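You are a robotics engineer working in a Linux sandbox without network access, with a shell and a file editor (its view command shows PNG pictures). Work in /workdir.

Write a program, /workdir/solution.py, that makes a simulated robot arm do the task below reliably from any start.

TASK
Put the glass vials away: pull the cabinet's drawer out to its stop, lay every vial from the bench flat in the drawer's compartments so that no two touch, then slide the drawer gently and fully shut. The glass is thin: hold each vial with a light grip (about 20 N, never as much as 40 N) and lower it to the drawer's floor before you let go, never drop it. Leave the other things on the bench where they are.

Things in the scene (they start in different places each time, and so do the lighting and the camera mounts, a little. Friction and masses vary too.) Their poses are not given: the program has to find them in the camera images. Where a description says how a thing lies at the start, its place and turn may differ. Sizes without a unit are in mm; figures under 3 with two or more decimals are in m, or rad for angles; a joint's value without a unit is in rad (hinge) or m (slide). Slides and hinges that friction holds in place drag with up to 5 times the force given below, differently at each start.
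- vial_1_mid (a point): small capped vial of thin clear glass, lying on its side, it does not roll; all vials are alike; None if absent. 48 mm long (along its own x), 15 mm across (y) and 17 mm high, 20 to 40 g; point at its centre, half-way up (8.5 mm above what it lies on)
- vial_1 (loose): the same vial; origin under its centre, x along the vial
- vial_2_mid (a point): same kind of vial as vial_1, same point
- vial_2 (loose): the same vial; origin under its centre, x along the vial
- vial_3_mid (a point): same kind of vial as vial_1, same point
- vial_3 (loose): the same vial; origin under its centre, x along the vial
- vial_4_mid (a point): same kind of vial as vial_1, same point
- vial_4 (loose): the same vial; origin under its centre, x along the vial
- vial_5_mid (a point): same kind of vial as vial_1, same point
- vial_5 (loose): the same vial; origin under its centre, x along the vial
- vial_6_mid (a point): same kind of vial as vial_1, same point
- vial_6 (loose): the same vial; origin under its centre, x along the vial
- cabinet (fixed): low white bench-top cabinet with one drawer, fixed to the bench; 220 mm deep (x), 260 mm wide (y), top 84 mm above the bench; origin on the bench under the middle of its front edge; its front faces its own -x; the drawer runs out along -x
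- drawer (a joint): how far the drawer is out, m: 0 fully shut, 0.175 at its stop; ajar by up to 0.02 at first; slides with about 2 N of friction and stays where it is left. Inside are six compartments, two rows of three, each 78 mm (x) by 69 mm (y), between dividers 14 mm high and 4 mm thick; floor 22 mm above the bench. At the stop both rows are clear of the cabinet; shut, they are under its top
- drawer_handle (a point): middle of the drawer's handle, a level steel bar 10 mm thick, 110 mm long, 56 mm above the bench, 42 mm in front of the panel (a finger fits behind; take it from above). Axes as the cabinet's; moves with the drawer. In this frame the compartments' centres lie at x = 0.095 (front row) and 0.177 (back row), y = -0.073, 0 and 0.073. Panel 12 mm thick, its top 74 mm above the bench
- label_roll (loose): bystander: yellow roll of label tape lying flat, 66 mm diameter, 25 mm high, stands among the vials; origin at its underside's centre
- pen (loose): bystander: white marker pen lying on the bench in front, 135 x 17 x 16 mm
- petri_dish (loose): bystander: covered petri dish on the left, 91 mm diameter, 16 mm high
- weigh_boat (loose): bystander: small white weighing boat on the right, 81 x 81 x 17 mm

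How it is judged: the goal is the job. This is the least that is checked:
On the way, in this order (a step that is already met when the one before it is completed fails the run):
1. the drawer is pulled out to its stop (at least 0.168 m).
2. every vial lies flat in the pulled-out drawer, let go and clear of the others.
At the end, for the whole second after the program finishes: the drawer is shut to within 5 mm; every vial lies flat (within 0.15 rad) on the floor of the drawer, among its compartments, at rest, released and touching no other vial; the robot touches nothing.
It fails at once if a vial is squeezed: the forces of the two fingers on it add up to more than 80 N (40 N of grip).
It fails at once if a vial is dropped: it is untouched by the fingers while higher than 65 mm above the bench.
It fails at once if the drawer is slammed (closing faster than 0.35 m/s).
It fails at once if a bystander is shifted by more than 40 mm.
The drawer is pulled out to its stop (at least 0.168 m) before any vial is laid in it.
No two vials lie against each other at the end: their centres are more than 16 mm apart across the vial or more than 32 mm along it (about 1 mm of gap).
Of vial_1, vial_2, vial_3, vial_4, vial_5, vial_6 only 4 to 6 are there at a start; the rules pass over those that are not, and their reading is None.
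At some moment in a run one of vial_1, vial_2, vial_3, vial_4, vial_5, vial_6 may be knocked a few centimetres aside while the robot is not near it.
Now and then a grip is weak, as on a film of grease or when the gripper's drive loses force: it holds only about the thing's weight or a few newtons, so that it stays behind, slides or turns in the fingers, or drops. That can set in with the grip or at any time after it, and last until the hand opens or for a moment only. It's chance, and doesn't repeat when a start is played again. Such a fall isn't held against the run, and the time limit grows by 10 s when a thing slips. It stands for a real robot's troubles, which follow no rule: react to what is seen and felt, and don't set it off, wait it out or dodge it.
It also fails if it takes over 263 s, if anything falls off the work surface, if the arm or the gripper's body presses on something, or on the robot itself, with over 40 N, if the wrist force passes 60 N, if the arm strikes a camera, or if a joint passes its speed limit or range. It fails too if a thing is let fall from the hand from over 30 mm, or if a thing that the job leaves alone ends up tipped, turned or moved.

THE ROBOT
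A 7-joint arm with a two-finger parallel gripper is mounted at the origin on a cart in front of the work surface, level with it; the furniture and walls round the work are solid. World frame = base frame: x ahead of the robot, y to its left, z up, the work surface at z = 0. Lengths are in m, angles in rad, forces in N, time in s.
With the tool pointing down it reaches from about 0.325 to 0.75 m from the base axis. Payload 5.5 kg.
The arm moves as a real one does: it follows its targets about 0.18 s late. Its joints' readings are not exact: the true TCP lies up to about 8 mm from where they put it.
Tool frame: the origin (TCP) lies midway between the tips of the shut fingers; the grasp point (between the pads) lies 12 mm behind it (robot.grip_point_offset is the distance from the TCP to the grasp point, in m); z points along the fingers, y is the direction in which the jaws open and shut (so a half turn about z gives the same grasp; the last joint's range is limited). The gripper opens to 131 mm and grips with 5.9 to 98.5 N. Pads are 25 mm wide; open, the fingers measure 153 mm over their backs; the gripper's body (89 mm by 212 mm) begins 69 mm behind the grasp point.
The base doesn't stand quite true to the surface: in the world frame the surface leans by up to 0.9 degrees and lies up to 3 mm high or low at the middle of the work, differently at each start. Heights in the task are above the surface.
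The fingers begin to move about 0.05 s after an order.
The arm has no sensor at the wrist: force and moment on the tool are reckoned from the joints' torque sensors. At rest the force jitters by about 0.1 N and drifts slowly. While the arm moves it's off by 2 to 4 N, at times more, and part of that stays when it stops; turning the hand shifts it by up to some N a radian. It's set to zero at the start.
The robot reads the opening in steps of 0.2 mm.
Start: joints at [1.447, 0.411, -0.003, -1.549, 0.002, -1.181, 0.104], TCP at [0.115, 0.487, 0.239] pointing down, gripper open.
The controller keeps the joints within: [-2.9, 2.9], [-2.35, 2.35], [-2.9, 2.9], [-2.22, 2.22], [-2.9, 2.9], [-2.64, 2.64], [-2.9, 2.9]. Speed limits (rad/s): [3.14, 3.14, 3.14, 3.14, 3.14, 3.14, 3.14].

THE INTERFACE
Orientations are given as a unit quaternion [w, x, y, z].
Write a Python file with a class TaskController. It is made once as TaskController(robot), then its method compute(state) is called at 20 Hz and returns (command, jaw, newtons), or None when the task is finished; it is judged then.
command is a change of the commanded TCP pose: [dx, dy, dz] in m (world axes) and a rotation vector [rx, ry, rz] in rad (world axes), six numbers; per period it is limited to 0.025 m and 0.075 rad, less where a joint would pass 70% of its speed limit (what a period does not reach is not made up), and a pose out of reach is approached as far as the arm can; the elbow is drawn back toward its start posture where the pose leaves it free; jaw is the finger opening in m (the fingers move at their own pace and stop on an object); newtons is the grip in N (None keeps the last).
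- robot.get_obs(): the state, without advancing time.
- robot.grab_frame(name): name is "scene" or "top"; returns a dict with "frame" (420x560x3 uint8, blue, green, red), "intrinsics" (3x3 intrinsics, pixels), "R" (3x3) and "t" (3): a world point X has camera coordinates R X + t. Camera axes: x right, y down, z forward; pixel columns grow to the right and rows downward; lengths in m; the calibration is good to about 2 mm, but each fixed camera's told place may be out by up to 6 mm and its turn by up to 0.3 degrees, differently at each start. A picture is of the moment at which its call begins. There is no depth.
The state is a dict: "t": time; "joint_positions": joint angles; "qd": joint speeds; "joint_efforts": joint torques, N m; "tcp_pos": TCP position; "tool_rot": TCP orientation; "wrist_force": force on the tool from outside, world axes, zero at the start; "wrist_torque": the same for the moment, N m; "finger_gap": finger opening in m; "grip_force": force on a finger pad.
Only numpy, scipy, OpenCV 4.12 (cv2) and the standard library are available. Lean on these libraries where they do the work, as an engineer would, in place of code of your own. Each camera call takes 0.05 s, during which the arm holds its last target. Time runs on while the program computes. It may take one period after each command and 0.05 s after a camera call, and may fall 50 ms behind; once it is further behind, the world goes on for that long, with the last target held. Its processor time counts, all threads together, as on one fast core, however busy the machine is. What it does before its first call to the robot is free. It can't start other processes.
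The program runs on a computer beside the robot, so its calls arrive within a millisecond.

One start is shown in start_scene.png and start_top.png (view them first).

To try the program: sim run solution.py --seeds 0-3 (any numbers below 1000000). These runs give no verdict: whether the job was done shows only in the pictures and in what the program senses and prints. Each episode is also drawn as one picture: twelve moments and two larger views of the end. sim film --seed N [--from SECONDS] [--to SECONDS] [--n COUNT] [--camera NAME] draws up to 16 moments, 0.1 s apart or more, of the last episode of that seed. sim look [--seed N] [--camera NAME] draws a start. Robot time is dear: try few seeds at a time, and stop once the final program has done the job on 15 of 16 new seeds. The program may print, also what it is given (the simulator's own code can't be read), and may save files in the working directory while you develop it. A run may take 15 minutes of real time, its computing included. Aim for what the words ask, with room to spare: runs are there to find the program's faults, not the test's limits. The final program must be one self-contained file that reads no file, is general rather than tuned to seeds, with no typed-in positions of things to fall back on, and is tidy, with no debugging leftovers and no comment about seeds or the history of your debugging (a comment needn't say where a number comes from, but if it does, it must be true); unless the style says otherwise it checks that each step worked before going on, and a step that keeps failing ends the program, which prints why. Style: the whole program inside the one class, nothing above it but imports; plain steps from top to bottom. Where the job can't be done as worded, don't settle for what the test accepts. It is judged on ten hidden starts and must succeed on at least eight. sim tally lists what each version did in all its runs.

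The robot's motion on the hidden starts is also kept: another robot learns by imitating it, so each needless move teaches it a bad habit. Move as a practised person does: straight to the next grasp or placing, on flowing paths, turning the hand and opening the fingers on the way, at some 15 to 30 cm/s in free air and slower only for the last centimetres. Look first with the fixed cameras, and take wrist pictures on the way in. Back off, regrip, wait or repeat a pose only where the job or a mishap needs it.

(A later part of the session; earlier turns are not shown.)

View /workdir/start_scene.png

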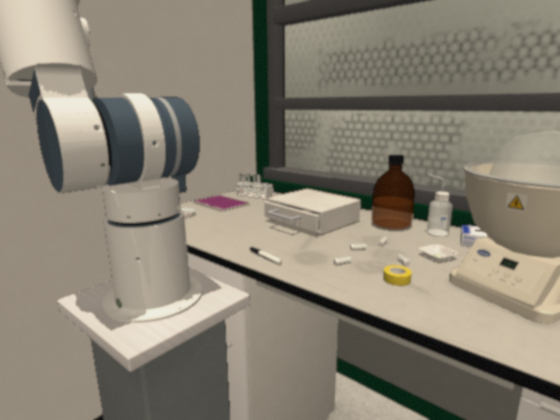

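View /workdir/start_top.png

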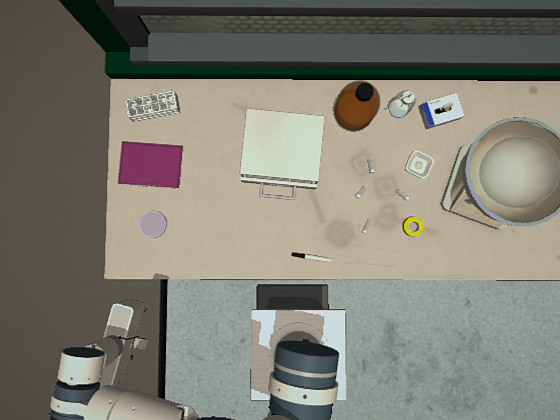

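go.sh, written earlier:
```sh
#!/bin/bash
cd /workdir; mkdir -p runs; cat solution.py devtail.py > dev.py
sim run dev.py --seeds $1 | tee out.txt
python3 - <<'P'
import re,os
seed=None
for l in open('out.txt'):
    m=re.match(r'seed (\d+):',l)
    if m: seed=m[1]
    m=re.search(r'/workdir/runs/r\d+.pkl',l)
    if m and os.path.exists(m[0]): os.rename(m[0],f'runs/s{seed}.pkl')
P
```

```bash
cd /workdir && cat -n solution.py | sed -n 1,420p
```

```bash
cd /workdir && cat -n solution.py | sed -n 421,900p
```

```bash
cd /workdir && cat go.sh devtail.py an.py dr.py; sim tally
```

```text
     1	from types import SimpleNamespace
     2	
     3	import cv2
     4	import numpy as np
     5	from scipy.optimize import minimize
     6	from scipy.spatial.transform import Rotation
     7	
     8	
     9	class TaskController:
    10	    """Opens the drawer, lays each vial in a compartment of its own, and shuts the drawer.
    11	
    12	    Things are located in the top camera's coordinates. Sightings of the gripper's body tell how
    13	    those differ from the arm's coordinates, and light touches tell the height of the bench.
    14	    Each step is a generator that yields once per control period.
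    15	    """
    16	
    17	    # Cabinet and drawer, in the cabinet's frame (m).
    18	    CABINET_DEPTH, CABINET_HALF, CABINET_TOP = 0.22, 0.13, 0.084
    19	    PANEL_THICK, PANEL_HALF, PANEL_TOP = 0.012, 0.127, 0.074
    20	    BOX_HALF, BOX_TOP, FLOOR = 0.116, 0.060, 0.022
    21	    STOP, HANDLE_X, BAR = 0.175, -0.054, 0.010
    22	    CELLS = np.array([(x, y) for y in (-0.073, 0.0, 0.073) for x in (0.095, 0.177)]) + (HANDLE_X - STOP, 0)
    23	    CELL_HALF = np.array([0.039, 0.0345])
    24	    # Half length and half width of a vial, a finger's section and the gripper's body (m).
    25	    VIAL = np.array([0.024, 0.0075])
    26	    FINGER = np.array([0.0125, 0.0055])
    27	    BODY, BODY_TOP = np.array([0.029, 0.107]), 0.188
    28	    # Outer corners of the housing that juts from the body's side, in the hand's frame (m).
    29	    HOUSING = np.array([(-0.062, -0.02), (-0.062, 0.02)])
    30	    # The part of the bench that is searched: x from, x to, y from, y to (m).
    31	    WORK = (0.27, 0.8, -0.52, 0.45)
    32	    # Grip (N), mean speeds (m/s, rad/s) and timing (s).
    33	    VIAL_GRIP, HANDLE_GRIP, SOFT_GRIP = 20.0, 16.0, 6.0
    34	    SPEED, TURN_SPEED, TOUCH_SPEED = 0.2, 0.8, 0.012
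    35	    PERIOD, DELAY = 0.05, 0.21
    36	
    37	    class Mishap(Exception):
    38	        """A step went wrong in a way that is worth another try."""
    39	
    40	    class Failure(Exception):
    41	        """The job cannot go on."""
    42	
    43	    def __init__(self, robot):
    44	        self.robot = robot
    45	        self.state = robot.get_obs()
    46	        tool_x = self.tool(self.state).apply([1, 0, 0])
    47	        # A hand pose is x, y, z, yaw, and the lean about the tool's x axis.
    48	        self.base = np.r_[self.state["tcp_pos"], np.arctan2(tool_x[1], tool_x[0]), 0.0]
    49	        self.sent = self.base.copy()
    50	        self.strokes, self.history, self.forces = [], [], []
    51	        self.clock, self.drift, self.drift_count = 0.0, np.zeros(3), 0
    52	        self.jaw, self.newtons = self.state["finger_gap"], self.VIAL_GRIP
    53	        self.held, self.unloaded = None, np.zeros(3)
    54	        self.sightings, self.touches = [], []
    55	        self.cabinet, self.drawer, self.travel, self.stop_error = None, None, 0.0, 0.0
    56	        self.vials, self.barred, self.low_map, self.tall_map = [], [], None, None
    57	        near = np.arange(-12, 13) * 0.003
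    58	        self.bars = [self.bar_filter(self.grid((0, 0, -k * np.pi / 12), near, near, 0)) for k in range(12)]
    59	        self.steps = self.job()
    60	
    61	    def compute(self, state):
    62	        self.clock += self.PERIOD
    63	        self.state = state
    64	        self.forces = self.forces[-9:] + [np.array(state["wrist_force"])]
    65	        try:
    66	            next(self.steps)
    67	        except StopIteration:
    68	            return None
    69	        except self.Failure as why:
    70	            print(f"Stopped: {why}")
    71	            return None
    72	        return self.command(), self.jaw, self.newtons
    73	
    74	    # ------------------------------------------------------------------ the job
    75	
    76	    def job(self):
    77	        self.survey()
    78	        yield
    79	        for _ in range(3):
    80	            yield from self.clear_drawer_path()
    81	            yield from self.open_drawer()
    82	            yield from self.stow_vials()
    83	            yield from self.shut_drawer()
    84	            if all(vial.stowed for vial in self.vials):
    85	                print(f"Done: {len(self.vials)} vials are in the shut drawer.")
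    86	                return
    87	            print("A vial is out of sight or reach; looking under where the drawer was.")
    88	        raise self.Failure("a vial stays out of reach of the fingers")
    89	
    90	    def survey(self):
    91	        """Finds the cabinet, the vials and the other things while the arm is out of the way."""
    92	        for _ in range(3):
    93	            view = self.look()
    94	            self.cabinet = self.drawer = self.find_cabinet(view)
    95	            if self.cabinet is None:
    96	                continue
    97	            self.travel = self.find_travel(view)
    98	            found = self.find_vials(view, self.WORK, 0.0)
    99	            if len(found) >= 4:
   100	                break
   101	        else:
   102	            raise self.Failure("the cabinet and at least four vials were not found")
   103	        self.vials = [SimpleNamespace(pose=v.pose, level=0.0, stowed=False, lost=False, tries=0) for v in found[:6]]
   104	        self.map_bench(view, np.median([v.contrast for v in found[:6]]))
   105	        self.sight_hand(view)
   106	
   107	    def clear_drawer_path(self):
   108	        """Moves aside any vial that the pulled-out drawer would hit or put out of reach."""
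   109	        while True:
   110	            yield from self.search()
   111	            if any(vial.lost for vial in self.vials):
   112	                raise self.Failure("a vial is nowhere to be seen")
   113	            vial = next((v for v in self.vials if self.blocks_drawer(v)), None)
   114	            if vial is None:
   115	                return
   116	            yield from self.move(vial)
   117	
   118	    def open_drawer(self):
   119	        yield from self.take_handle()
   120	        expected = self.handle(self.STOP) @ self.axis
   121	        stop = yield from self.slide(expected)
   122	        if abs(stop - expected) > 0.012:
   123	            raise self.Failure("the drawer did not come out to its stop")
   124	        self.travel = self.STOP
   125	        self.sight_hand(self.look())
   126	        self.stop_error += stop - self.handle(self.STOP) @ self.axis
   127	        yield from self.let_go(0.036)
   128	
   129	    def stow_vials(self):
   130	        """Returns when every vial is stowed, or when the rest cannot be seen or reached."""
   131	        while not all(vial.stowed for vial in self.vials):
   132	            self.track(self.look(), [vial for vial in self.vials if not vial.stowed])
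   133	            vial = self.next_vial()
   134	            if vial is None:
   135	                yield from self.search()
   136	                vial = self.next_vial()
   137	            if vial is None:
   138	                return
   139	            yield from self.move(vial)
   140	
   141	    def shut_drawer(self):
   142	        yield from self.take_handle()
   143	        expected = self.handle(self.STOP) @ self.axis + self.STOP
   144	        stop = yield from self.slide(expected)
   145	        self.travel = max(expected - stop, 0.0)
   146	        yield from self.let_go(0.036)
   147	        yield from self.until(self.stroke([0, 0, 0.065, 0, 0], 0.6) + self.DELAY)
   148	        if self.travel > 0.004:
   149	            raise self.Failure(f"the drawer jams {self.travel * 1000:.0f} mm short of shut")
   150	
   151	    # ------------------------------------------------------------------ handling the drawer
   152	
   153	    def take_handle(self):
   154	        """Comes down on the handle from above and closes the fingers on its bar."""
   155	        for _ in range(3):
   156	            point = self.handle(self.travel)
   157	            yaw = self.yaws(self.cabinet[2] + np.pi / 2, point)[0]
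   158	            leave, over, down = self.set_off([*point, self.bench(point)[0] + 0.036, yaw, 0])
   159	            yield from self.until(leave + 0.2)
   160	            self.jaw = 0.036
   161	            for share in (0.65,) if self.travel < self.STOP else ():
   162	                yield from self.until(leave + share * (over - leave))
   163	                self.sight_hand((yield from self.glance()))
   164	                self.steer(self.handle(self.travel), over)
   165	            yield from self.until(down + self.DELAY)
   166	            self.note_drift()
   167	            self.hold_here()
   168	            self.unloaded = self.forces[-1]
   169	            if (yield from self.close(self.HANDLE_GRIP, self.BAR)):
   170	                return
   171	            print("The fingers missed the handle.")
   172	            yield from self.let_go(0.036)
   173	            yield from self.until(self.set_off(self.lookout())[2])
   174	            self.travel = self.find_travel(self.look())
   175	        raise self.Failure("the handle could not be grasped")
   176	
   177	    def slide(self, end):
   178	        """Moves the held bar towards `end` on the drawer's axis; returns where it meets a stop."""
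   179	        way = np.sign(end - self.goal[:2] @ self.axis)
   180	        along = np.r_[way * self.axis, 0.0]
   181	        for _ in range(4):
   182	            distance = max(way * (end - self.goal[:2] @ self.axis) - 0.011, 0.0)
   183	            slow = self.stroke(np.r_[along * distance, 0, 0], 0.3 + distance / 0.13) - 0.15
   184	            while True:
   185	                yield
   186	                spread = self.state["finger_gap"] - self.BAR
   187	                bar = self.state["tcp_pos"][:2] @ self.axis - way * spread / 2
   188	                near = way * (end - bar) < 0.012
   189	                if (near and -self.jolt() @ along > 6) or (self.unloaded - self.forces[-1]) @ along > 22:
   190	                    self.hold_here()
   191	                    return bar
   192	                if way * (bar - end) > 0.015:
   193	                    raise self.Failure("the drawer's stop was not felt")
   194	                if abs(spread) > 0.005:
   195	                    break
   196	                side = self.forces[-1] - self.unloaded
   197	                self.base[:3] += 1e-5 * (side - (side @ along) * along)  # give way to side loads
   198	                if self.clock > slow:
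   199	                    self.base[:3] += along * 0.02 * self.PERIOD
   200	            print("The grip on the handle gave way; gripping again.")
   201	            self.strokes, self.base = [], self.wanted()
   202	            yield from self.until(self.clock + self.DELAY)
   203	            yield from self.let_go(max(self.state["finger_gap"] + 0.01, 0.03))
   204	            yield from self.close(self.HANDLE_GRIP, self.BAR)
   205	        raise self.Failure("the handle keeps slipping from the fingers")
   206	
   207	    # ------------------------------------------------------------------ handling a vial
   208	
   209	    def move(self, vial):
   210	        """Lays a vial in the drawer, or on a clear spot if the drawer is shut or the grip must be end to end."""
   211	        try:
   212	            grasp = yield from self.pick(vial)
   213	            for _ in range(3):
   214	                if self.travel == self.STOP and not grasp.turn:
   215	                    spot, level = self.free_cell(vial), self.FLOOR
   216	                else:
   217	                    spot, level = self.free_spot(vial), 0.0
   218	                if (yield from self.place(vial, grasp, spot, level)):
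   219	                    return
   220	                print("Something lies where the vial was to go; choosing another place.")
   221	                self.barred.append(SimpleNamespace(pose=spot, level=level, lost=False))
   222	            raise self.Failure("the vial could not be set down")
   223	        except self.Mishap as what:
   224	            print(what)
   225	        if self.held:
   226	            vial.pose = np.r_[self.state["tcp_pos"][:2], self.goal[3]]
   227	        self.held, vial.lost = None, True
   228	        self.coast()
   229	        yield from self.let_go(max(self.state["finger_gap"], 0.027))
   230	        yield from self.search()
   231	
   232	    def pick(self, vial):
   233	        """Travels to the vial, lowers the fingertips to what it lies on, and grips it."""
   234	        vial.tries += 1
   235	        if vial.tries > 6:
   236	            raise self.Failure("a vial could not be put away in six tries")
   237	        grasp = self.plan_grasp(vial)
   238	        leave, over, down = self.set_off(self.above(grasp))
   239	        yield from self.until(leave + 0.2)
   240	        self.jaw = grasp.opening
   241	
   242	        # A last look before the arm hides the vial, in case it has been knocked.
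   243	        if self.distance_to(grasp.point) > 0.25:
   244	            while self.distance_to(grasp.point) > 0.235:
   245	                yield
   246	            before = vial.pose
   247	            self.track((yield from self.glance()), [vial])
   248	            if vial.lost:
   249	                raise self.Mishap("The vial is no longer where it was.")
   250	            if vial.pose is not before:
   251	                self.coast()
   252	                grasp = self.plan_grasp(vial)
   253	                leave, over, down = self.set_off(self.above(grasp))
   254	                self.jaw = grasp.opening
   255	        yield from self.until(over - 0.15)
   256	        self.sight_hand((yield from self.glance()))
   257	        self.steer(self.to_arm(grasp.point), self.clock)
   258	        yield from self.until(down - 0.15)
   259	
   260	        # When the hand leans, the edge of the lower finger touches first.
   261	        bench, doubt = self.bench(self.goal[:2])
   262	        dip = abs(np.sin(grasp.lean)) * (grasp.opening / 2 + self.FINGER[1])
   263	        early = (yield from self.feel_down(bench + vial.level + dip, doubt)) - (bench + vial.level + dip)
   264	        if early > 3 * doubt + 0.003:
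   265	            if vial.level != self.FLOOR or early > 0.018:
   266	                raise self.Mishap("A finger came down on something.")
   267	        else:
   268	            self.touches.append((self.goal[:2], bench + early))
   269	        self.stroke([0, 0, -abs(np.sin(grasp.lean)) * (grasp.opening - grasp.width) / 2, 0, 0], 0.15)
   270	        yield from self.until(self.clock + 0.09)
   271	        if not (yield from self.close(self.VIAL_GRIP, grasp.width)):
   272	            raise self.Mishap("The fingers closed without a firm grip on the vial.")
   273	        grasp.height = self.state["tcp_pos"][2] - self.bench(self.goal[:2])[0] - vial.level
   274	        self.held = grasp
   275	        return grasp
   276	
   277	    def place(self, vial, grasp, spot, level):
   278	        """Carries the held vial to `spot`, lowers it, and lets go if it comes to rest on `level`."""
   279	        yaw = self.yaws(spot[2] + grasp.turn, spot[:2])[0]
   280	        point = spot[:2] + grasp.shift * self.unit(yaw)
   281	        rest = self.bench(self.to_arm(point))[0] + level + min(grasp.height, 0.008)
   282	        leave, over, down = self.set_off([*self.to_arm(point), rest + 0.026, yaw, 0])
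   283	        yield from self.until(over - 0.15)
   284	        self.sight_hand((yield from self.glance()))
   285	        self.steer(self.to_arm(point), self.clock)
   286	        yield from self.until(down - 0.15)
   287	
   288	        bench, doubt = self.bench(self.goal[:2])
   289	        early = (yield from self.feel_down(rest, doubt)) - rest
   290	        if early > 3 * doubt + 0.002:
   291	            print("The vial touched early; easing it flat.")
   292	            if (yield from self.ease_flat(rest, early)) > 3 * doubt + 0.004:
   293	                return False
   294	        elif early > -0.002 - doubt:
   295	            self.touches.append((self.goal[:2], bench + early))
   296	        self.held = None
   297	        vial.pose, vial.level, vial.stowed = spot, level, level == self.FLOOR
   298	        yield from self.let_go(grasp.width + 0.012)
   299	        return True
   300	
   301	    def ease_flat(self, rest, early):
   302	        """Lets a tilted vial pivot between lightly closed fingers; returns how far short of `rest` they stop."""
   303	        unloaded, self.newtons = self.forces[0][2], self.SOFT_GRIP
   304	        yield from self.until(self.clock + 0.4)
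   305	        aside = self.unit(self.goal[3]) * (0.01 if early > 0.013 else 0.0)
   306	        end = self.stroke([*aside, rest - self.goal[2], 0, 0], 0.3 + early / 0.009) + self.DELAY
   307	        while self.clock < end and self.forces[-1][2] - unloaded < 20:
   308	            yield
   309	            self.check_hold()
   310	        self.hold_here()
   311	        self.newtons = self.VIAL_GRIP
   312	        return self.state["tcp_pos"][2] - rest
   313	
   314	    def search(self):
   315	        """Withdraws the arm, only as far as needed, to find any vial that is lost."""
   316	        lost = [vial for vial in self.vials if vial.lost]
   317	        if not lost:
   318	            return
   319	        end = self.set_off(self.lookout())[2] + self.DELAY
   320	        while self.clock < end:
   321	            yield from self.until(self.clock + 0.5)
   322	            self.track((yield from self.glance()), [vial for vial in lost if vial.lost])
   323	            if not any(vial.lost for vial in lost):
   324	                self.coast()
   325	                return
   326	        self.track(self.look(), [vial for vial in self.vials if not vial.stowed], reach=1.0)
   327	
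   328	    # ------------------------------------------------------------------ fingers and touch
   329	
   330	    def close(self, newtons, width):
   331	        """Closes the fingers, once more if the grip is weak; tells if they hold something `width` wide."""
   332	        for _ in range(2):
   333	            self.jaw, self.newtons = 0.0, newtons
   334	            start, gap = self.clock, np.inf
   335	            while self.clock < start + 0.2 or (gap - self.state["finger_gap"] > 0.0005 and self.clock < start + 2):
   336	                gap = self.state["finger_gap"]
   337	                yield
   338	            if not width - 0.002 < self.state["finger_gap"] < width + 0.005:
   339	                return False
   340	            if self.state["grip_force"] > 0.6 * newtons:
   341	                return True
   342	            print("The grip is weak; gripping again.")
   343	            yield from self.let_go(width + 0.012)
   344	        return False
   345	
   346	    def let_go(self, opening):
   347	        self.jaw, self.newtons = opening, self.VIAL_GRIP
   348	        start = self.clock
   349	        while self.state["finger_gap"] < opening - 0.006 and self.clock < start + 1:
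   350	            yield
   351	
   352	    def feel_down(self, expected, doubt):
   353	        """Goes down, ever slower, until the fingers or the held vial touch; returns the TCP's height."""
   354	        while self.jolt()[2] < 4 and (self.held or self.state["grip_force"] < 1.5):
   355	            room = self.wanted()[2] - (expected + 2 * doubt + 0.001)
   356	            if self.state["tcp_pos"][2] < expected - 3 * doubt - 0.008:
   357	                raise self.Mishap("Nothing was felt where the surface should be.")
   358	            if room < -0.001:
   359	                self.note_drift()
   360	            self.base[2] -= self.PERIOD * np.clip(self.TOUCH_SPEED + 3 * room, self.TOUCH_SPEED, 0.028)
   361	            yield
   362	            self.check_hold()
   363	        self.strokes, self.base = [], self.goal
   364	        self.base[2] = self.state["tcp_pos"][2] + (0.0005 if self.held else 0.002)
   365	        # A brief extra lift makes the lagging arm stop pressing sooner.
   366	        self.base[2] += 0.004
   367	        self.stroke([0, 0, -0.004, 0, 0], 0.1, 0.1)
   368	        return self.state["tcp_pos"][2]
   369	
   370	    def check_hold(self):
   371	        if self.held and self.state["finger_gap"] < self.held.width - 0.005:
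   372	            raise self.Mishap("The vial slipped from the fingers.")
   373	
   374	    def jolt(self):
   375	        """The change of the wrist force over the last few periods, which leaves out its slow errors."""
   376	        return self.forces[-1] - np.median(self.forces[:-2], axis=0)
   377	
   378	    # ------------------------------------------------------------------ motion
   379	
   380	    def stroke(self, change, duration, delay=0.0):
   381	        """Adds a smooth change of pose to those under way; returns the time at which it ends."""
   382	        self.strokes.append((self.clock + delay, duration, np.array(change, float)))
   383	        return self.clock + delay + duration
   384	
   385	    @staticmethod
   386	    def ease(share):
   387	        share = np.clip(share, 0, 1)
   388	        return share * share * (3 - 2 * share)
   389	
   390	    def wanted(self, ahead=0.0):
   391	        return self.base + sum(change * self.ease((self.clock + ahead - start) / duration)
   392	                               for start, duration, change in self.strokes)
   393	
   394	    @property
   395	    def goal(self):
   396	        return self.base + sum(change for _, _, change in self.strokes)
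   397	
   398	    def set_off(self, pose):
   399	        """Starts an arc to `pose`: up, across and down, overlapped as far as the obstacles allow.
   400	
   401	        Returns the times at which the hand starts across, is over the goal, and is down.
   402	        """
   403	        start, pose = self.goal, np.array(pose, float)
   404	        share = np.linspace(0, 1, 60)
   405	        length = np.linalg.norm(pose[:2] - start[:2])
   406	        path = start[:2] + self.ease(share)[:, None] * (pose[:2] - start[:2])
   407	        gone = self.ease(share) * length
   408	        lowest = np.min([self.safe_height(path), start[2] + 12 * gone, pose[2] + 20 * (length - gone)], axis=0)
   409	        top = max(lowest.max() + 0.006, start[2], pose[2])
   410	        rise, fall = top - start[2], top - pose[2]
   411	        across = max(length / self.SPEED, np.abs(pose[3:] - start[3:]).max() / self.TURN_SPEED, 0.3 + length / 0.3)
   412	        up, down = 0.25 + rise / 0.22, 0.3 + fall / 0.16
   413	        times = share * across
   414	        lead = next(t for t in np.arange(0, up + 0.1, 0.05)
   415	                    if np.all(start[2] + rise * self.ease((times + t) / up) >= np.minimum(lowest, top) - 1e-6))
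   416	        early = next(t for t in np.r_[np.arange(down - 0.3, 0, -0.05), 0]
   417	                     if np.all(top - fall * self.ease((times - across + t) / down) >= lowest - 1e-6))
   418	        self.stroke([0, 0, rise, 0, 0], up)
   419	
   420	        # The path bows towards the robot if the turning hand would sweep a tall thing.
```

```text
   421	        poses = start + self.ease(share)[:, None] * (pose - start)
   422	        bows = np.outer([0, 0.015, 0.03, 0.05], -poses[30, :2] / np.linalg.norm(poses[30, :2]))
   423	        bulge = self.ease(1 - np.abs(2 * share - 1))
   424	        bow = min(bows, key=lambda bow: sum(self.crowding(poses[k] + np.r_[bow * bulge[k], 0, 0, 0])
   425	                                            for k in range(4, 58, 4)))
   426	        self.stroke([*bow, 0, 0, 0], across / 2, lead)
   427	        self.stroke([*-bow, 0, 0, 0], across / 2, lead + across / 2)
   428	        over = self.stroke((pose - start) * [1, 1, 0, 1, 1], across, lead)
   429	        return over - across, over, self.stroke([0, 0, -fall, 0, 0], down, lead + across - early)
   430	
   431	    def steer(self, point, by):
   432	        """Bends the motion under way so that it ends over `point`."""
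   433	        self.stroke([*(point - self.goal[:2]), 0, 0, 0], max(by - self.clock, 0.3))
   434	
   435	    def coast(self):
   436	        """Drops the rest of the motion under way and runs out smoothly from the present speed."""
   437	        now, duration = self.wanted(), 0.6
   438	        change = (self.wanted(0.01) - now) / 0.01 * duration / 1.5
   439	        change[2] = max(change[2], 0.0)
   440	        self.strokes, self.base = [], now - change / 2
   441	        self.stroke(change, duration, -duration / 2)
   442	
   443	    def hold_here(self):
   444	        self.strokes, self.base = [], np.r_[self.state["tcp_pos"], self.wanted()[3:]]
   445	
   446	    def until(self, time):
   447	        while self.clock < time:
   448	            yield
   449	            self.check_hold()
   450	
   451	    def note_drift(self):
   452	        """Averages the steady difference between the arm and its orders; for slow, free motion only."""
   453	        past = np.array(self.history)
   454	        ordered = [np.interp(self.state["t"] - self.DELAY, past[:, 0], past[:, k]) for k in (1, 2, 3)]
   455	        self.drift_count = min(self.drift_count + 1, 25)
   456	        change = (self.state["tcp_pos"] - ordered - self.drift) / self.drift_count
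   457	        self.drift += change
   458	        self.base[:3] += change
   459	        self.stroke([*-change, 0, 0], 0.2)
   460	
   461	    def command(self):
   462	        """This period's step towards the wanted pose, kept within what the arm accepts."""
   463	        step = self.wanted(self.PERIOD) - np.r_[self.drift, 0, 0] - self.sent
   464	        swing = np.linalg.norm(step[:2]) / np.linalg.norm(self.sent[:2])
   465	        step /= max(1.0, np.linalg.norm(step[:3]) / 0.024, np.linalg.norm(step[3:]) / 0.07,
   466	                    (abs(step[3]) + swing) / 0.1)
   467	        before, self.sent = self.sent, self.sent + step
   468	        self.history = self.history[-9:] + [np.r_[self.state["t"], self.sent[:3]]]
   469	        turn = self.attitude(self.sent) * self.attitude(before).inv()
   470	        return np.r_[step[:3], turn.as_rotvec()]
   471	
   472	    @staticmethod
   473	    def attitude(pose):
   474	        return Rotation.from_euler("ZX", [pose[3], np.pi + pose[4]])
   475	
   476	    @staticmethod
   477	    def tool(state):
   478	        return Rotation.from_quat(np.roll(state["tool_rot"], -1))
   479	
   480	    def distance_to(self, point):
   481	        return np.linalg.norm(self.state["tcp_pos"][:2] - point)
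   482	
   483	    # ------------------------------------------------------------------ planning
   484	
   485	    def yaws(self, direction, point):
   486	        """The hand's yaws along a line of `direction` that the last joint allows, least turn first."""
   487	        facing = np.arctan2(point[1], point[0])
   488	        allowed = [a for a in direction + np.pi * np.arange(-3, 4) if abs(a - facing - 0.08) < 2.6]
   489	        return sorted(allowed, key=lambda a: abs(a - self.goal[3]))
   490	
   491	    def safe_height(self, points):
   492	        """The height at which the fingertips and a held vial pass over whatever is near `points`."""
   493	        bench, doubt = self.bench(points.mean(axis=0))
   494	        height = np.full(len(points), 0.04)
   495	        for shape, top in self.furniture(self.travel):
   496	            near = self.gap_to(points, *shape) < 0.04
   497	            height[near] = np.maximum(height[near], top + 0.012)
   498	        return height + bench + doubt
   499	
   500	    def furniture(self, travel):
   501	        """Cabinet, drawer box, panel and handle as ((pose, half sizes), height)."""
   502	        parts = ((0, self.CABINET_DEPTH, self.CABINET_HALF, self.CABINET_TOP),
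   503	                 (-travel, 0, self.BOX_HALF, self.BOX_TOP),
   504	                 (-travel - self.PANEL_THICK, -travel, self.PANEL_HALF, self.PANEL_TOP),
   505	                 (-travel + self.HANDLE_X - self.BAR / 2, -travel, 0.06, 0.061))
   506	        return [((np.r_[self.to_world(self.cabinet, [(a + b) / 2, 0]), self.cabinet[2]], [(b - a) / 2, half]), top)
   507	                for a, b, half, top in parts]
   508	
   509	    def room_at(self, points, vial, level, travel):
   510	        """Distance from `points` to the nearest thing on `level`, other than `vial`, that a finger could land on."""
   511	        gaps = [self.gap_to(points, v.pose, self.VIAL) for v in self.others(vial, level)]
   512	        if level == self.FLOOR:
   513	            cells = [np.r_[self.to_world(self.drawer, cell), self.drawer[2]] for cell in self.CELLS]
   514	            gaps.append(-np.min([self.gap_to(points, cell, self.CELL_HALF) for cell in cells], axis=0))
   515	        elif level == 0.0:
   516	            gaps += [self.gap_to(points, *shape) for shape, _ in self.furniture(travel)]
   517	            gaps.append(self.map_value(self.low_map, points))
   518	        return np.min(gaps + [np.ones(points.shape[:-1])], axis=0)
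   519	
   520	    def others(self, vial, level):
   521	        return [v for v in self.vials + self.barred if v is not vial and v.level == level and not v.lost]
   522	
   523	    def crowding(self, pose):
   524	        """How far the gripper's body at the hand pose `pose` reaches into the margin round the tall things."""
   525	        outline = [(x, y) for x in (-1, 0, 1) for y in (-1, -0.5, 0.5, 1)] * self.BODY
   526	        points = self.to_world(pose[[0, 1, 3]], np.r_[outline, self.HOUSING] - (0, 0.085 * pose[4]))
   527	        return max(0.002 - self.map_value(self.tall_map, points).min(), 0.0)
   528	
   529	    def plan_fingers(self, vial, travel, turn=0.0):
   530	        """Chooses where to grip and how far out each finger comes down; a quarter `turn` grips end to end."""
   531	        half, frame = self.VIAL[0 if turn else 1], vial.pose + (0, 0, turn)
   532	        shifts = np.array([0, 0.004, -0.004] + ([] if turn else [0.008, -0.008]))
   533	        outs = np.arange(0.002, 0.0111, 0.001)
   534	        edge = np.array([(x, y) for x in np.linspace(-1, 1, 5) for y in (0, 1, 2)]) * self.FINGER
   535	        shift, side, out, corner = np.ix_(shifts, [1, -1], outs, range(len(edge)))
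   536	        local = np.stack(np.broadcast_arrays(shift + edge[corner, 0], side * (half + out + edge[corner, 1])), axis=-1)
   537	        room = np.minimum(self.room_at(self.to_world(frame, local), vial, vial.level, travel).min(axis=3), outs)
   538	        best = np.argmax(room.max(axis=2).min(axis=1) - 0.4 * np.abs(shifts))
   539	        left, right = outs[room[best].argmax(axis=1)]
   540	        return SimpleNamespace(point=self.to_world(frame, [shifts[best], (left - right) / 2]), level=vial.level,
   541	                               width=2 * half, opening=2 * half + left + right, turn=turn,
   542	                               room=room[best].max(axis=1).min())
   543	
   544	    def plan_grasp(self, vial):
   545	        """Grips across the vial, leaning a little from tall things if need be, or else end to end."""
   546	        choices, cabinet = [], self.furniture(0.0)[0][0]
   547	        for turn in (0.0, np.pi / 2):
   548	            grasp = self.plan_fingers(vial, self.travel, turn)
   549	            cramped = max(0.004 - grasp.room, 0) + (0.002 if turn else 0)
   550	            for yaw in self.yaws(vial.pose[2] + turn, grasp.point):
   551	                onward = min(abs(a - yaw) for a in self.yaws(self.cabinet[2], self.cabinet[:2]))
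   552	                cost = cramped + 0.0001 * ((yaw - self.goal[3]) ** 2 + onward ** 2)
   553	                if vial.level == 0.0:
   554	                    housing = self.to_world(np.r_[grasp.point, yaw], self.HOUSING)
   555	                    cost += 0.002 * (self.gap_to(housing, *cabinet).min() < 0.008)
   556	                for lean in (0.0,) if turn else np.linspace(-0.15, 0.15, 7):
   557	                    crowding = self.crowding(np.r_[grasp.point, 0, yaw, lean])
   558	                    choices.append((cost + crowding + 0.008 * abs(lean), crowding, yaw, lean, grasp))
   559	        _, crowding, yaw, lean, grasp = min(choices, key=lambda choice: choice[0])
   560	        if crowding > 0.01:
   561	            raise self.Failure("the hand does not fit where a vial lies")
   562	        grasp.yaw, grasp.lean, grasp.shift = yaw, lean, (grasp.point - vial.pose[:2]) @ self.unit(yaw)
   563	        return grasp
   564	
   565	    def above(self, grasp):
   566	        """The pose from which the fingers feel their way down; higher where they have little room."""
   567	        point = self.to_arm(grasp.point)
   568	        height = self.bench(point)[0] + grasp.level + 0.028
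   569	        if grasp.room < 0.005:
   570	            height = max(height, self.safe_height(point[None])[0] - 0.008)
   571	        return [*point, height, grasp.yaw, grasp.lean]
   572	
   573	    def next_vial(self):
   574	        """The vial to take next: one with room around it, and of those the nearest to the drawer."""
   575	        def rank(vial):
   576	            crowding = max(0.006 - self.plan_fingers(vial, self.travel).room, 0)
   577	            return 100 * crowding - self.to_local(self.cabinet, vial.pose[:2])[1]
   578	
   579	        return min((v for v in self.vials if not (v.stowed or v.lost or self.blocks_drawer(v))), key=rank, default=None)
   580	
   581	    def blocks_drawer(self, vial):
   582	        """Whether a vial on the bench is in the drawer's way, or too near it for a finger to fit."""
   583	        if vial.level != 0.0 or self.gap_to(vial.pose[:2], *self.furniture(self.STOP)[1][0]) > 0.1:
   584	            return False
   585	        if self.travel == self.STOP:
   586	            return max(self.plan_fingers(vial, self.STOP, turn).room for turn in (0.0, np.pi / 2)) < 0.002
   587	        reach = self.STOP + self.PANEL_THICK
   588	        sweep = np.r_[self.to_world(self.cabinet, [-reach / 2, 0]), self.cabinet[2]]
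   589	        return (self.gap_to(self.corners(vial.pose, self.VIAL), sweep, [reach / 2, self.PANEL_HALF]).min() < 0.003
   590	                or self.plan_fingers(vial, self.STOP).room < min(0.003, self.plan_fingers(vial, 0.0).room - 0.001))
   591	
   592	    def free_spot(self, vial):
   593	        """The nearest place on the bench, within easy reach, with room all round for the fingers."""
   594	        points = self.grid(vial.pose, *[np.arange(-0.25, 0.25, 0.01)] * 2, 0.0)[..., :2].reshape(-1, 2)
   595	        room = np.min([self.room_at(points, vial, 0.0, self.STOP), self.map_value(self.tall_map, points) - 0.065,
   596	                       0.18 - np.abs(np.linalg.norm(points, axis=1) - 0.55), points[:, 0] - 0.32], axis=0)
   597	        cost = np.linalg.norm(points - vial.pose[:2], axis=1) + 20 * np.maximum(0.055 - room, 0)
   598	        return np.r_[points[cost.argmin()], vial.pose[2]]
   599	
   600	    def free_cell(self, vial):
   601	        """The farthest of the free compartments still needed, so that no vial is carried over another."""
   602	        inside = [self.to_local(self.cabinet, self.to_world(v.pose, [(-0.02, 0), (0, 0), (0.02, 0)]))
   603	                  for v in self.others(vial, self.FLOOR)]
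   604	        free = [cell for cell in self.CELLS
   605	                if not any((np.abs(points - cell) < self.CELL_HALF).all(axis=1).any() for points in inside)]
   606	        if not free:
   607	            raise self.Failure("no compartment is free")
   608	        cell = free[:sum(not v.stowed for v in self.vials)][-1]
   609	        return np.r_[self.to_world(self.cabinet, cell), self.cabinet[2]]
   610	
   611	    def lies_well(self, vial):
   612	        """Whether a vial seen in the drawer is wholly inside one compartment and clear of the others."""
   613	        spine = self.to_world(vial.pose, [(x, 0) for x in np.linspace(-0.021, 0.021, 5)])
   614	        return (vial.level == self.FLOOR
   615	                and any((np.abs(self.to_local(self.drawer, spine) - cell) < self.CELL_HALF).all() for cell in self.CELLS)
   616	                and all(self.gap_to(spine, v.pose, self.VIAL).min() > self.VIAL[1] + 0.004
   617	                        for v in self.vials if v is not vial and v.stowed))
   618	
   619	    def lookout(self):
   620	        """A pose left of the pulled-out handle, where the arm hides neither the drawer nor the vials."""
   621	        point = self.to_world(self.cabinet, [self.HANDLE_X - self.STOP, 0.19])
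   622	        return [*point, 0.11, self.yaws(self.cabinet[2] + np.pi / 2, point)[0], 0]
   623	
   624	    # ------------------------------------------------------------------ camera to arm
   625	
   626	    @property
   627	    def axis(self):
   628	        return self.unit(self.cabinet[2])
   629	
   630	    def handle(self, travel):
   631	        return self.to_arm(self.to_world(self.cabinet, [self.HANDLE_X - travel, 0]))
   632	
   633	    def to_arm(self, point):
   634	        """Turns a point seen by the camera into the position at which the arm reads itself to be there."""
   635	        offset = self.smooth_field(self.sightings, point, 0.005, 0.007, 0.0012, 0.001)[0]
   636	        near_drawer = np.exp(-(max(self.gap_to(point, *self.furniture(self.STOP)[1][0]) - 0.06, 0) / 0.1) ** 2)
   637	        return point - [offset.real, offset.imag] + self.stop_error * near_drawer * self.axis
   638	
   639	    def bench(self, point):
   640	        """The height of the bench at `point` as the arm reads it, and the doubt (one sigma) about it."""
   641	        height, doubt = self.smooth_field(self.touches, point, 0.004, 0.012, 0.0006, 0.0005, turning=False)
   642	        return height.real, doubt
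   643	
   644	    @staticmethod
   645	    def smooth_field(samples, point, level, slope, ripple, noise, turning=True):
   646	        """Gaussian-process estimate of a nearly linear field; complex values are shifts in the plane."""
   647	        places = np.array([complex(*p) for p in [place for place, _ in samples] + [point]]) - 0.5
   648	        spread = np.outer(places, places.conj())
   649	        apart = np.abs(places[:, None] - places)
< truncated lines 230-270 >
...wide:])[27:-28]
   691	            i, j = np.unravel_index(score.argmax(), score.shape)
   692	            if score[i, j] > best:
   693	                best, guess = score[i, j], np.r_[points[i + 1, j + 33, :2], yaw]
   694	        if guess is None:
   695	            return None
   696	        scale, rim = np.array([0.003, 0.003, 0.02]), np.array([0.002, -0.002])
   697	
   698	        def misfit(change):
   699	            pose, top = guess + change * scale, self.CABINET_TOP
   700	            ends = self.grid(pose, np.r_[rim, self.CABINET_DEPTH - rim], np.linspace(-0.12, 0.12, 60), top)
   701	            sides = self.grid(pose, np.linspace(0.01, 0.21, 50), np.r_[self.CABINET_HALF - rim, rim - self.CABINET_HALF], top)
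   702	            edges = self.sample(view, view.blue, ends), self.sample(view, view.blue, sides).T
   703	            return -sum(np.tanh((edge[0::2] - edge[1::2]) / 0.4).mean() for edge in edges)
   704	
   705	        options = {"initial_simplex": np.r_[np.zeros((1, 3)), np.eye(3)], "xatol": 0.03, "fatol": 0.001}
   706	        return guess + minimize(misfit, np.zeros(3), method="Nelder-Mead", options=options).x * scale
   707	
   708	    def find_travel(self, view):
   709	        """How far the drawer is out, from the bright band that is the top of its panel."""
   710	        travels = np.arange(0, self.STOP + 0.001, 0.0005)
   711	        across = np.r_[np.linspace(-0.12, -0.065, 15), np.linspace(0.065, 0.12, 15)]
   712	        front, fore, middle, aft, behind = (
   713	            self.sample(view, view.blue, self.grid(self.cabinet, x - travels, across, self.PANEL_TOP))
   714	            for x in (-0.014, -0.010, -0.006, -0.002, 0.002))
   715	        score = np.tanh((fore - front) / 0.4) + 2 * np.tanh((aft - behind) / 0.4) + 2 * middle
   716	        return travels[np.median(score, axis=1).argmax()]
   717	
   718	    def find_vials(self, view, box, level):
   719	        """Finds vials lying on `level` inside `box` (x and y ranges), clearest first."""
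   720	        z = level + 0.012
   721	        points = self.grid((0, 0, 0), np.arange(box[0], box[1], 0.003), np.arange(box[2], box[3], 0.003), z)
   722	        image = self.sample(view, view.tint, points)
   723	        image = np.clip(image - np.median(image), -0.03, 0.2)
   724	        scores = np.array([cv2.filter2D(image, -1, weights) for weights in self.bars])
   725	        score = scores.max(axis=0)
   726	        peaks = (score == cv2.dilate(score, np.ones((7, 7)))) & (score > 0.012)
   727	        poses = np.c_[points[peaks][:, :2], scores[:, peaks].argmax(axis=0) * np.pi / len(self.bars)]
   728	        found = []
   729	        for pose in poses[self.surface_under(poses[:, :2]) == level]:
   730	            vial = self.judge_vial(view, pose, z)
   731	            if vial:
   732	                vial.pose, vial.level = self.refine_vial(view, pose, z), level
   733	                found.append(vial)
   734	        return self.distinct(found)
   735	
   736	    def find_dividers(self, view):
   737	        """The cabinet's frame, shifted a little so that the dividers lie exactly where they are seen."""
   738	        (front, side), shifts = self.CELLS[0] + self.CELL_HALF + 0.002, np.arange(-12, 13) * 0.0005
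   739	        xs, ys, z = front + np.linspace(-0.07, 0.07, 40), np.linspace(-0.1, 0.1, 50), self.FLOOR + 0.014
   740	        crosswise = self.sample(view, view.light, self.grid(self.cabinet, front + shifts, ys, z)).mean(axis=1)
   741	        lengthwise = sum(self.sample(view, view.light, self.grid(self.cabinet, xs, y + shifts, z)).mean(axis=0)
   742	                         for y in (side, -side))
   743	        return np.r_[self.to_world(self.cabinet, shifts[[crosswise.argmax(), lengthwise.argmax()]]), self.cabinet[2]]
   744	
   745	    def find_in_drawer(self, view):
   746	        """Finds vials in the pulled-out drawer: a bright cap, and the edges of a body running from it."""
   747	        self.drawer, step = self.find_dividers(view), 0.0015
   748	        xs, ys = np.arange(-0.19, 0.0, step), np.arange(-0.125, 0.125, step)
   749	        points, local = (self.grid(pose, xs, ys, self.FLOOR + 0.014) for pose in (self.drawer, (0, 0, 0)))
   750	        rows = (np.abs(xs[:, None] - self.CELLS[:, 0]) < self.CELL_HALF[0] - 0.0035).any(axis=1)
   751	        columns = (np.abs(ys[:, None] - self.CELLS[:, 1]) < self.CELL_HALF[1] - 0.0035).any(axis=1)
   752	        floor = np.outer(rows & (xs > -0.168), columns & (np.abs(ys) < 0.102))
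   753	        colour = np.dstack([self.sample(view, image, points) for image in
   754	                            (view.light, 4 * (view.tint - 0.03 * view.light), 4 * (view.green - view.blue))])
   755	        light = np.where(floor, colour[..., 0], np.float32(9))
   756	        bright = np.where(floor, light - cv2.morphologyEx(light, cv2.MORPH_OPEN, np.ones((15, 15))), 0)
   757	        caps = cv2.GaussianBlur(np.minimum(bright, 0.6), (0, 0), 2.2)
   758	        caps[self.sample(view, self.arm_mask(view), points) > 0] = 0
   759	        colour[~floor] = np.nan
   760	        caps[light < np.percentile(light[floor], 90) + 0.03] = 0
   761	        angles, found = np.arange(72) * np.pi / 36, []
   762	        body = self.grid((0, 0, 0), np.arange(0.008, 0.042, 0.003), np.arange(-7, 8) * step, 0)[..., :2]
   763	        turned = np.array([self.to_world((0, 0, a), body) for a in angles]) / step
   764	        for i, j in np.argwhere((caps == cv2.dilate(caps, np.ones((11, 11)))) & (caps > 0.25)):
   765	            # The body differs from the floor on its left and on its right in the same way, all along.
   766	            where = (turned + (i, j))[..., ::-1].reshape(len(angles), -1, 2).astype(np.float32)
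   767	            patches = cv2.remap(colour, where, None, cv2.INTER_NEAREST, borderMode=cv2.BORDER_REPLICATE)
   768	            patches = patches.reshape(*turned.shape[:3], 3)
   769	            left, middle, right = (patches[:, :, part].mean(axis=2) for part in np.s_[1:3, 5:10, -3:-1])
   770	            left, right = np.where(np.isnan(left), right, left), np.where(np.isnan(right), left, right)
   771	            left, right = (np.nan_to_num(middle - side).clip(-0.3, 0.3).mean(axis=1) for side in (left, right))
   772	            ridge = np.linalg.norm(np.where(left * right > 0, np.minimum(abs(left), abs(right)), 0), axis=1)
   773	            ridge = np.convolve(np.r_[ridge[-1], ridge, ridge[0]], [0.25, 0.5, 0.25], "valid")
   774	            k = ridge.argmax()
   775	            if ridge[k] > 0.04:
   776	                centre = self.to_world(self.drawer, local[i, j, :2] + 0.019 * self.unit(angles[k]))
   777	                found.append(SimpleNamespace(pose=np.r_[centre, angles[k] + self.drawer[2]], level=self.FLOOR,
   778	                                             clutter=-light[i, j]))
   779	        return self.distinct(found)
   780	
   781	    def distinct(self, found):
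   782	        found.sort(key=lambda vial: vial.clutter)
   783	        return [vial for k, vial in enumerate(found)
   784	                if all(self.gap_to(vial.pose[:2], other.pose, self.VIAL) > 0.004 for other in found[:k])]
   785	
   786	    @staticmethod
   787	    def bar_filter(points):
   788	        """Weights that give a vial-sized bar's mean minus the mean of its surroundings."""
   789	        def box(length, width):
   790	            return np.prod(np.clip(((length, width) - np.abs(points[..., :2])) / 0.003 + 0.5, 0, 1), axis=-1)
   791	
   792	        inside, around = box(0.023, 0.0065), box(0.033, 0.017) - box(0.025, 0.009)
   793	        return (inside / inside.sum() - around / around.sum()).astype(np.float32)
   794	
   795	    def judge_vial(self, view, pose, z):
   796	        """Accepts a bar that stands alone, or one that nearly does and has a bright cap."""
   797	        points = self.grid(pose, np.arange(-18, 19) * 0.002, np.arange(-10, 11) * 0.002, z)
   798	        tint, light = self.sample(view, view.tint, points), self.sample(view, view.light, points)
   799	        tint -= max(np.median(tint[:, :4]), np.median(tint[:, -4:]))
   800	        contrast = tint[8:29, 8:13].reshape(3, -1).mean(axis=1).min()
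   801	        if contrast < 0.012:
   802	            return None
   803	        tint = cv2.blur(tint, (3, 3))[2:-2, 2:-2] / contrast
   804	        ring = np.r_[tint[0], tint[-1], tint[:, 0], tint[:, -1]]
   805	        cap = max(light[7:11, 9:12].mean(), light[26:30, 9:12].mean()) - light[13:24, 8:13].mean()
   806	        edges = np.abs(np.diff(light[11:26, 4:17].mean(axis=0))).sum()
   807	        dark = np.median(light) - light[8:29, 9:12].mean(axis=1).min()
   808	        alone = ring.max() < 0.55 or (cap > 0.2 and np.percentile(ring, 85) < 0.6)
   809	        if alone and edges > 0.15 and dark < 0.6:
   810	            return SimpleNamespace(contrast=contrast, clutter=ring.max() - cap)
   811	        return None
   812	
   813	    def refine_vial(self, view, pose, z):
   814	        along, across = np.arange(-27, 28) * 0.0015, np.arange(-16, 17) * 0.0015
   815	        weights = self.bar_filter(self.grid((0, 0, 0), along[4:-4], across[3:-3], 0))
   816	        fits = []
   817	        for turn in np.linspace(-0.18, 0.18, 13):
   818	            points = self.grid(pose + (0, 0, turn), along, across, z)
   819	            image = self.sample(view, view.tint, points)
   820	            image = np.maximum(image - np.median(image), -0.02)
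   821	            _, score, _, (j, i) = cv2.minMaxLoc(cv2.matchTemplate(image, weights, cv2.TM_CCORR))
   822	            fits.append((score, *points[i + 23, j + 13, :2], pose[2] + turn))
   823	        return np.array(max(fits)[1:])
   824	
   825	    def surface_under(self, points):
   826	        """The level on which a vial seen at `points` would lie; NaN in or next to the drawer."""
   827	        cabinet, box, panel, handle = (self.gap_to(points, *shape) for shape, _ in self.furniture(self.travel))
   828	        level = np.where(np.min([cabinet, box, panel, handle], axis=0) < 0.006, np.nan, 0.0)
   829	        level[cabinet < 0] = self.CABINET_TOP
   830	        return level
   831	
   832	    def track(self, view, vials, reach=0.13):
   833	        """Brings `vials` up to date: in place or hidden by the arm, found within `reach`, or lost."""
   834	        hidden = self.arm_mask(view)
   835	
   836	        def in_sight(vial):
   837	            column, row = self.pixels(view, np.r_[vial.pose[:2], vial.level]).astype(int)
   838	            return not hidden[np.clip(row, 0, hidden.shape[0] - 1), np.clip(column, 0, hidden.shape[1] - 1)]
   839	
   840	        def near(vial, size, level):
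   841	            (x, y), (x0, x1, y0, y1) = vial.pose[:2], self.WORK
   842	            x, y = np.clip(x, x0, x1), np.clip(y, y0, y1)
   843	            return self.find_vials(view, (max(x - size, x0), min(x + size, x1), max(y - size, y0), min(y + size, y1)), level)
   844	
   845	        inside = []
   846	        if self.travel == self.STOP and any(vial.lost or vial.level for vial in vials):
   847	            inside = self.find_in_drawer(view)
   848	            for vial in self.vials:
   849	                if vial.stowed and inside and in_sight(vial):
   850	                    inside.sort(key=lambda other: np.linalg.norm(other.pose[:2] - vial.pose[:2]))
   851	                    if np.linalg.norm(inside[0].pose[:2] - vial.pose[:2]) < 0.035:
   852	                        del inside[0]
   853	        missing = [vial for vial in vials if vial.lost or (in_sight(vial) and not any(
   854	            self.same_place(other.pose, vial.pose, 0.005)
   855	            for other in (inside if vial.level == self.FLOOR else near(vial, 0.045, vial.level))))]
   856	        for vial in missing:
   857	            found = [other for other in near(vial, reach, 0.0) if self.map_value(self.low_map, other.pose[:2]) > 0]
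   858	            if vial.lost or vial.level:
   859	                found += inside + near(vial, reach, self.CABINET_TOP)
   860	            found = [other for other in found if in_sight(other)
   861	                     and np.linalg.norm(other.pose[:2] - vial.pose[:2]) < reach
   862	                     and not any(self.same_place(other.pose, v.pose, 0.012) for v in self.others(vial, other.level))]
   863	            vial.lost = not found
   864	            if found:
   865	                nearest = min(found, key=lambda other: np.linalg.norm(other.pose[:2] - vial.pose[:2]))
   866	                vial.pose, vial.level = nearest.pose, nearest.level
   867	                vial.stowed = self.lies_well(vial)
   868	
   869	    @staticmethod
   870	    def same_place(a, b, tolerance):
   871	        return np.linalg.norm(a[:2] - b[:2]) < tolerance and abs(np.sin(a[2] - b[2])) < 50 * tolerance
   872	
   873	    def arm_mask(self, view):
   874	        """The pixels that the hand, wrist and forearm may cover, with a margin of half a vial."""
   875	        tcp, (swing, shoulder) = view.state["tcp_pos"], view.state["joint_positions"][:2]
   876	        ahead, left, up = np.r_[self.unit(swing), 0], np.r_[self.unit(swing + np.pi / 2), 0], np.array([0, 0, 1.0])
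   877	        jaws, wrist = self.tool(view.state).apply([0, 0.08, 0]), tcp + 0.42 * up
   878	        elbow = 0.4 * np.sin(shoulder) * ahead + 0.03 * left + (0.36 + 0.4 * np.cos(shoulder)) * up
   879	        links = [(tcp + z * up - jaws, tcp + z * up + jaws, 0.045) for z in (0.09, 0.19)]
   880	        links += [(tcp, wrist, 0.05), (wrist, wrist + 0.11 * left, 0.05), (wrist + 0.075 * left, elbow, 0.06),
   881	                  (elbow, elbow + 0.13 * left, 0.08)]
   882	        mask = np.zeros(view.light.shape, np.uint8)
   883	        for a, b, radius in links:
   884	            start, end, side = self.pixels(view, np.array([a, b, b + radius * left]))
   885	            cv2.line(mask, start.astype(int), end.astype(int), 1, int(2 * np.linalg.norm(side - end)) + 12)
   886	        return mask
   887	
   888	    def sight_hand(self, view):
   889	        """Finds a bright-rimmed end of the gripper's body and notes how far it is from where the arm reads it."""
   890	        tool, tcp = self.tool(view.state), view.state["tcp_pos"]
   891	        half, end, corner, reach = self.BODY[0], self.BODY[1], 0.011, 16
   892	        xs, ys = np.arange(-48, 49) * 0.001, np.arange(68, 128) * 0.001
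   893	        local = self.grid((0, 0, 0), xs, ys, -self.BODY_TOP)
   894	        inner = local[reach:-reach, reach:-reach, :2]
   895	        depth = self.gap_to(inner, np.zeros(3), [half - corner, end - corner]) - corner
   896	        outline = np.exp(-(depth / 0.001) ** 2)
   897	        normal = np.gradient(depth, 0.001)
   898	        parts = [outline * where for where in (inner[..., 0] < 0.004 - half, inner[..., 0] > half - 0.004,
   899	                                               inner[..., 1] > end - 0.004)]
   900	        for flip in (1, -1):
```

```text
#!/bin/bash
cd /workdir; mkdir -p runs; cat solution.py devtail.py > dev.py
sim run dev.py --seeds $1 | tee out.txt
python3 - <<'P'
import re,os
seed=None
for l in open('out.txt'):
    m=re.match(r'seed (\d+):',l)
    if m: seed=m[1]
    m=re.search(r'/workdir/runs/r\d+.pkl',l)
    if m and os.path.exists(m[0]): os.rename(m[0],f'runs/s{seed}.pkl')
P

import pickle as _pk, time as _tm, os as _os, builtins as _b
_Base=TaskController
class _R:
    def __init__(s,r): s.r=r; s.fr=[]
    def get_obs(s): s.o=s.r.get_obs(); return s.o
    def grab_frame(s,n): f=s.r.grab_frame(n); s.fr.append([s.o,f,None]); return f
class TaskController(_Base):
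    def __init__(s,robot):
        global print
        print=lambda *a: _b.print('%.2f'%s.state['t'],*a)
        super().__init__(_R(robot)); s.log=[]; s.name='/workdir/runs/r%d.pkl'%(_tm.time()*1e3); s.saved=0
    def where(s):
        g=s.steps; n=[]
        while g is not None and hasattr(g,'gi_code'): n.append(g.gi_code.co_name); g=g.gi_yieldfrom
        return '/'.join(n[1:])
    def compute(s,st):
        t=_tm.process_time(); n=len(s.robot.fr)
        c=super().compute(st)
        s.log.append(dict(st,sent=s.sent.copy(),drift=s.drift.copy(),jaw=s.jaw,where=s.where(),cpu=_tm.process_time()-t,pic=len(s.robot.fr)-n))
        for f in s.robot.fr[n:]: f[2]=dict(where=s.where(),travel=s.travel,vials=[dict(vars(v)) for v in s.vials],held=s.held is not None)
        if c is None or (np.linalg.norm(st['wrist_force'])>42 and s.saved<3):
            s.saved+=1
            _pk.dump(dict(log=s.log,fr=s.robot.fr,cab=s.cabinet,sight=s.sightings,touch=s.touches,stop=s.stop_error),open(s.name,'wb'))
            if c is None: print(s.name,'stop_error %.1f'%(s.stop_error*1e3),'touch',[round(float(z)*1e3,1) for _,z in s.touches],'sight',len(s.sightings))
            else: print('force',s.name,s.where())
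        return c
import pickle,sys,numpy as np,cv2
from off import *
np.set_printoptions(precision=1,suppress=True,linewidth=200)
def loadrun(s):
    D=pickle.load(open(f'runs/s{s}.pkl','rb')); o,f,_=D['fr'][0]; c=T(Fake(o,f)); c.survey(); return D,c
def trace(D,t0,t1,k=1):
    for l in D['log'][::k]:
        if t0<=l['t']<=t1: print('%.2f'%l['t'],l['where'][-28:].ljust(28),l['tcp_pos']*1e3,(l['sent'][:3]+l['drift']-l['tcp_pos'])*1e3,l['drift']*1e3,l['wrist_force'],'%.1f %.1f'%(l['finger_gap']*1e3,l['grip_force']),'PIC %.2f'%l['cpu'] if l['pic'] else '')
def plot(D,name='z.png'):
    L=D['log']; t=np.array([l['t'] for l in L]); P=np.array([l['tcp_pos'] for l in L]); v=np.r_[0,np.linalg.norm(np.diff(P,axis=0),axis=1)/np.diff(t)]
    W=1900; im=np.full((900,W,3),255,np.uint8)
    for k,(y,m) in enumerate(((P[:,2],.15),(v,.4),(np.array([np.linalg.norm(l['wrist_force']) for l in L]),50),(np.array([l['finger_gap'] for l in L]),.05))):
        cv2.polylines(im,[np.c_[t/t[-1]*W,220*k+215-np.minimum(y/m,1)*200].astype(np.int32)],False,(0,0,0)); cv2.line(im,(0,220*k+215),(W,220*k+215),(0,0,255))
    for s in range(0,int(t[-1]),5): cv2.putText(im,str(s),(int(s/t[-1]*W),895),0,.5,(255,0,0))
    cv2.imwrite(name,im)
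if __name__=='__main__':
    D,c=loadrun(sys.argv[1]); trace(D,float(sys.argv[2]),float(sys.argv[3]),int(sys.argv[4]) if len(sys.argv)>4 else 1); plot(D)
    print([(np.round(p*1e3).tolist(),complex(np.round(o*1e3,1))) for p,o in D['sight']])
from an import *
ims=[]
for s in sys.argv[1:]:
    D,c=loadrun(s); k=[x for x in D['fr'] if x[2]['travel']==.175]; c.travel=.175; n=0
    for o,f,m in k[::-1]:
        c.robot=Fake(o,f); v=c.look(); g=c.grid(c.cabinet,np.arange(.02,-.2,-.001),np.arange(.14,-.14,-.001),.034)[:220,:280]
        M=c.sample(v,c.arm_mask(v),g)
        if M.mean()>.4 or n>=7*max(1,9//len(sys.argv[1:])): continue
        n+=1; t=time.process_time(); F=c.find_in_drawer(v); t=time.process_time()-t; im=c.sample(v,f['frame'],g); im[M>0]=im[M>0]*.8
        for w in F:
            P=c.to_local(c.cabinet,c.corners(w.pose,c.VIAL+.004)); P=np.c_[.14-P[:,1],.02-P[:,0]]*1000; cv2.polylines(im,[P.astype(np.int32)],True,(0,200,0) if c.lies_well(w) else (0,0,255))
        cv2.putText(im,'%s %.1f'%(s,o['t']),(0,12),0,.45,(0,0,255)); ims.append(im)
print(t); ims+=[ims[0]*0]*6
cv2.imwrite('z.png',np.vstack([np.hstack(ims[i*7:i*7+7]) for i in range(len(ims)//7)]))
version 1, probe.py: 2 runs, on seeds 0-1; peak wrist force 0 N, highest fall 0 mm, largest shift of a thing to be left alone 0 mm
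version 2, probe.py: 40 runs, on seeds 2-41; peak wrist force 1 N, highest fall 0 mm, largest shift of a thing to be left alone 0 mm
version 3, ex.py: 1 runs, on seeds 0; peak wrist force 60 N, highest fall 0 mm, largest shift of a thing to be left alone 0 mm
version 4, ex.py: 1 runs, on seeds 0; peak wrist force 61 N, highest fall 0 mm, largest shift of a thing to be left alone 0 mm
version 5, dev.py: 1 runs, on seeds 0; peak wrist force 36 N, highest fall 0 mm, largest shift of a thing to be left alone 0 mm
version 6, dev.py: 3 runs, on seeds 35-37; peak wrist force 41 N, highest fall 0 mm, largest shift of a thing to be left alone 0 mm
version 7, dev.py: 4 runs, on seeds 10,23,25,37; peak wrist force 48 N, highest fall 0 mm, largest shift of a thing to be left alone 0 mm
version 8, dev.py: 3 runs, on seeds 6,10,23; peak wrist force 32 N, highest fall 0 mm, largest shift of a thing to be left alone 0 mm
The program as it stands hasn't run.
```

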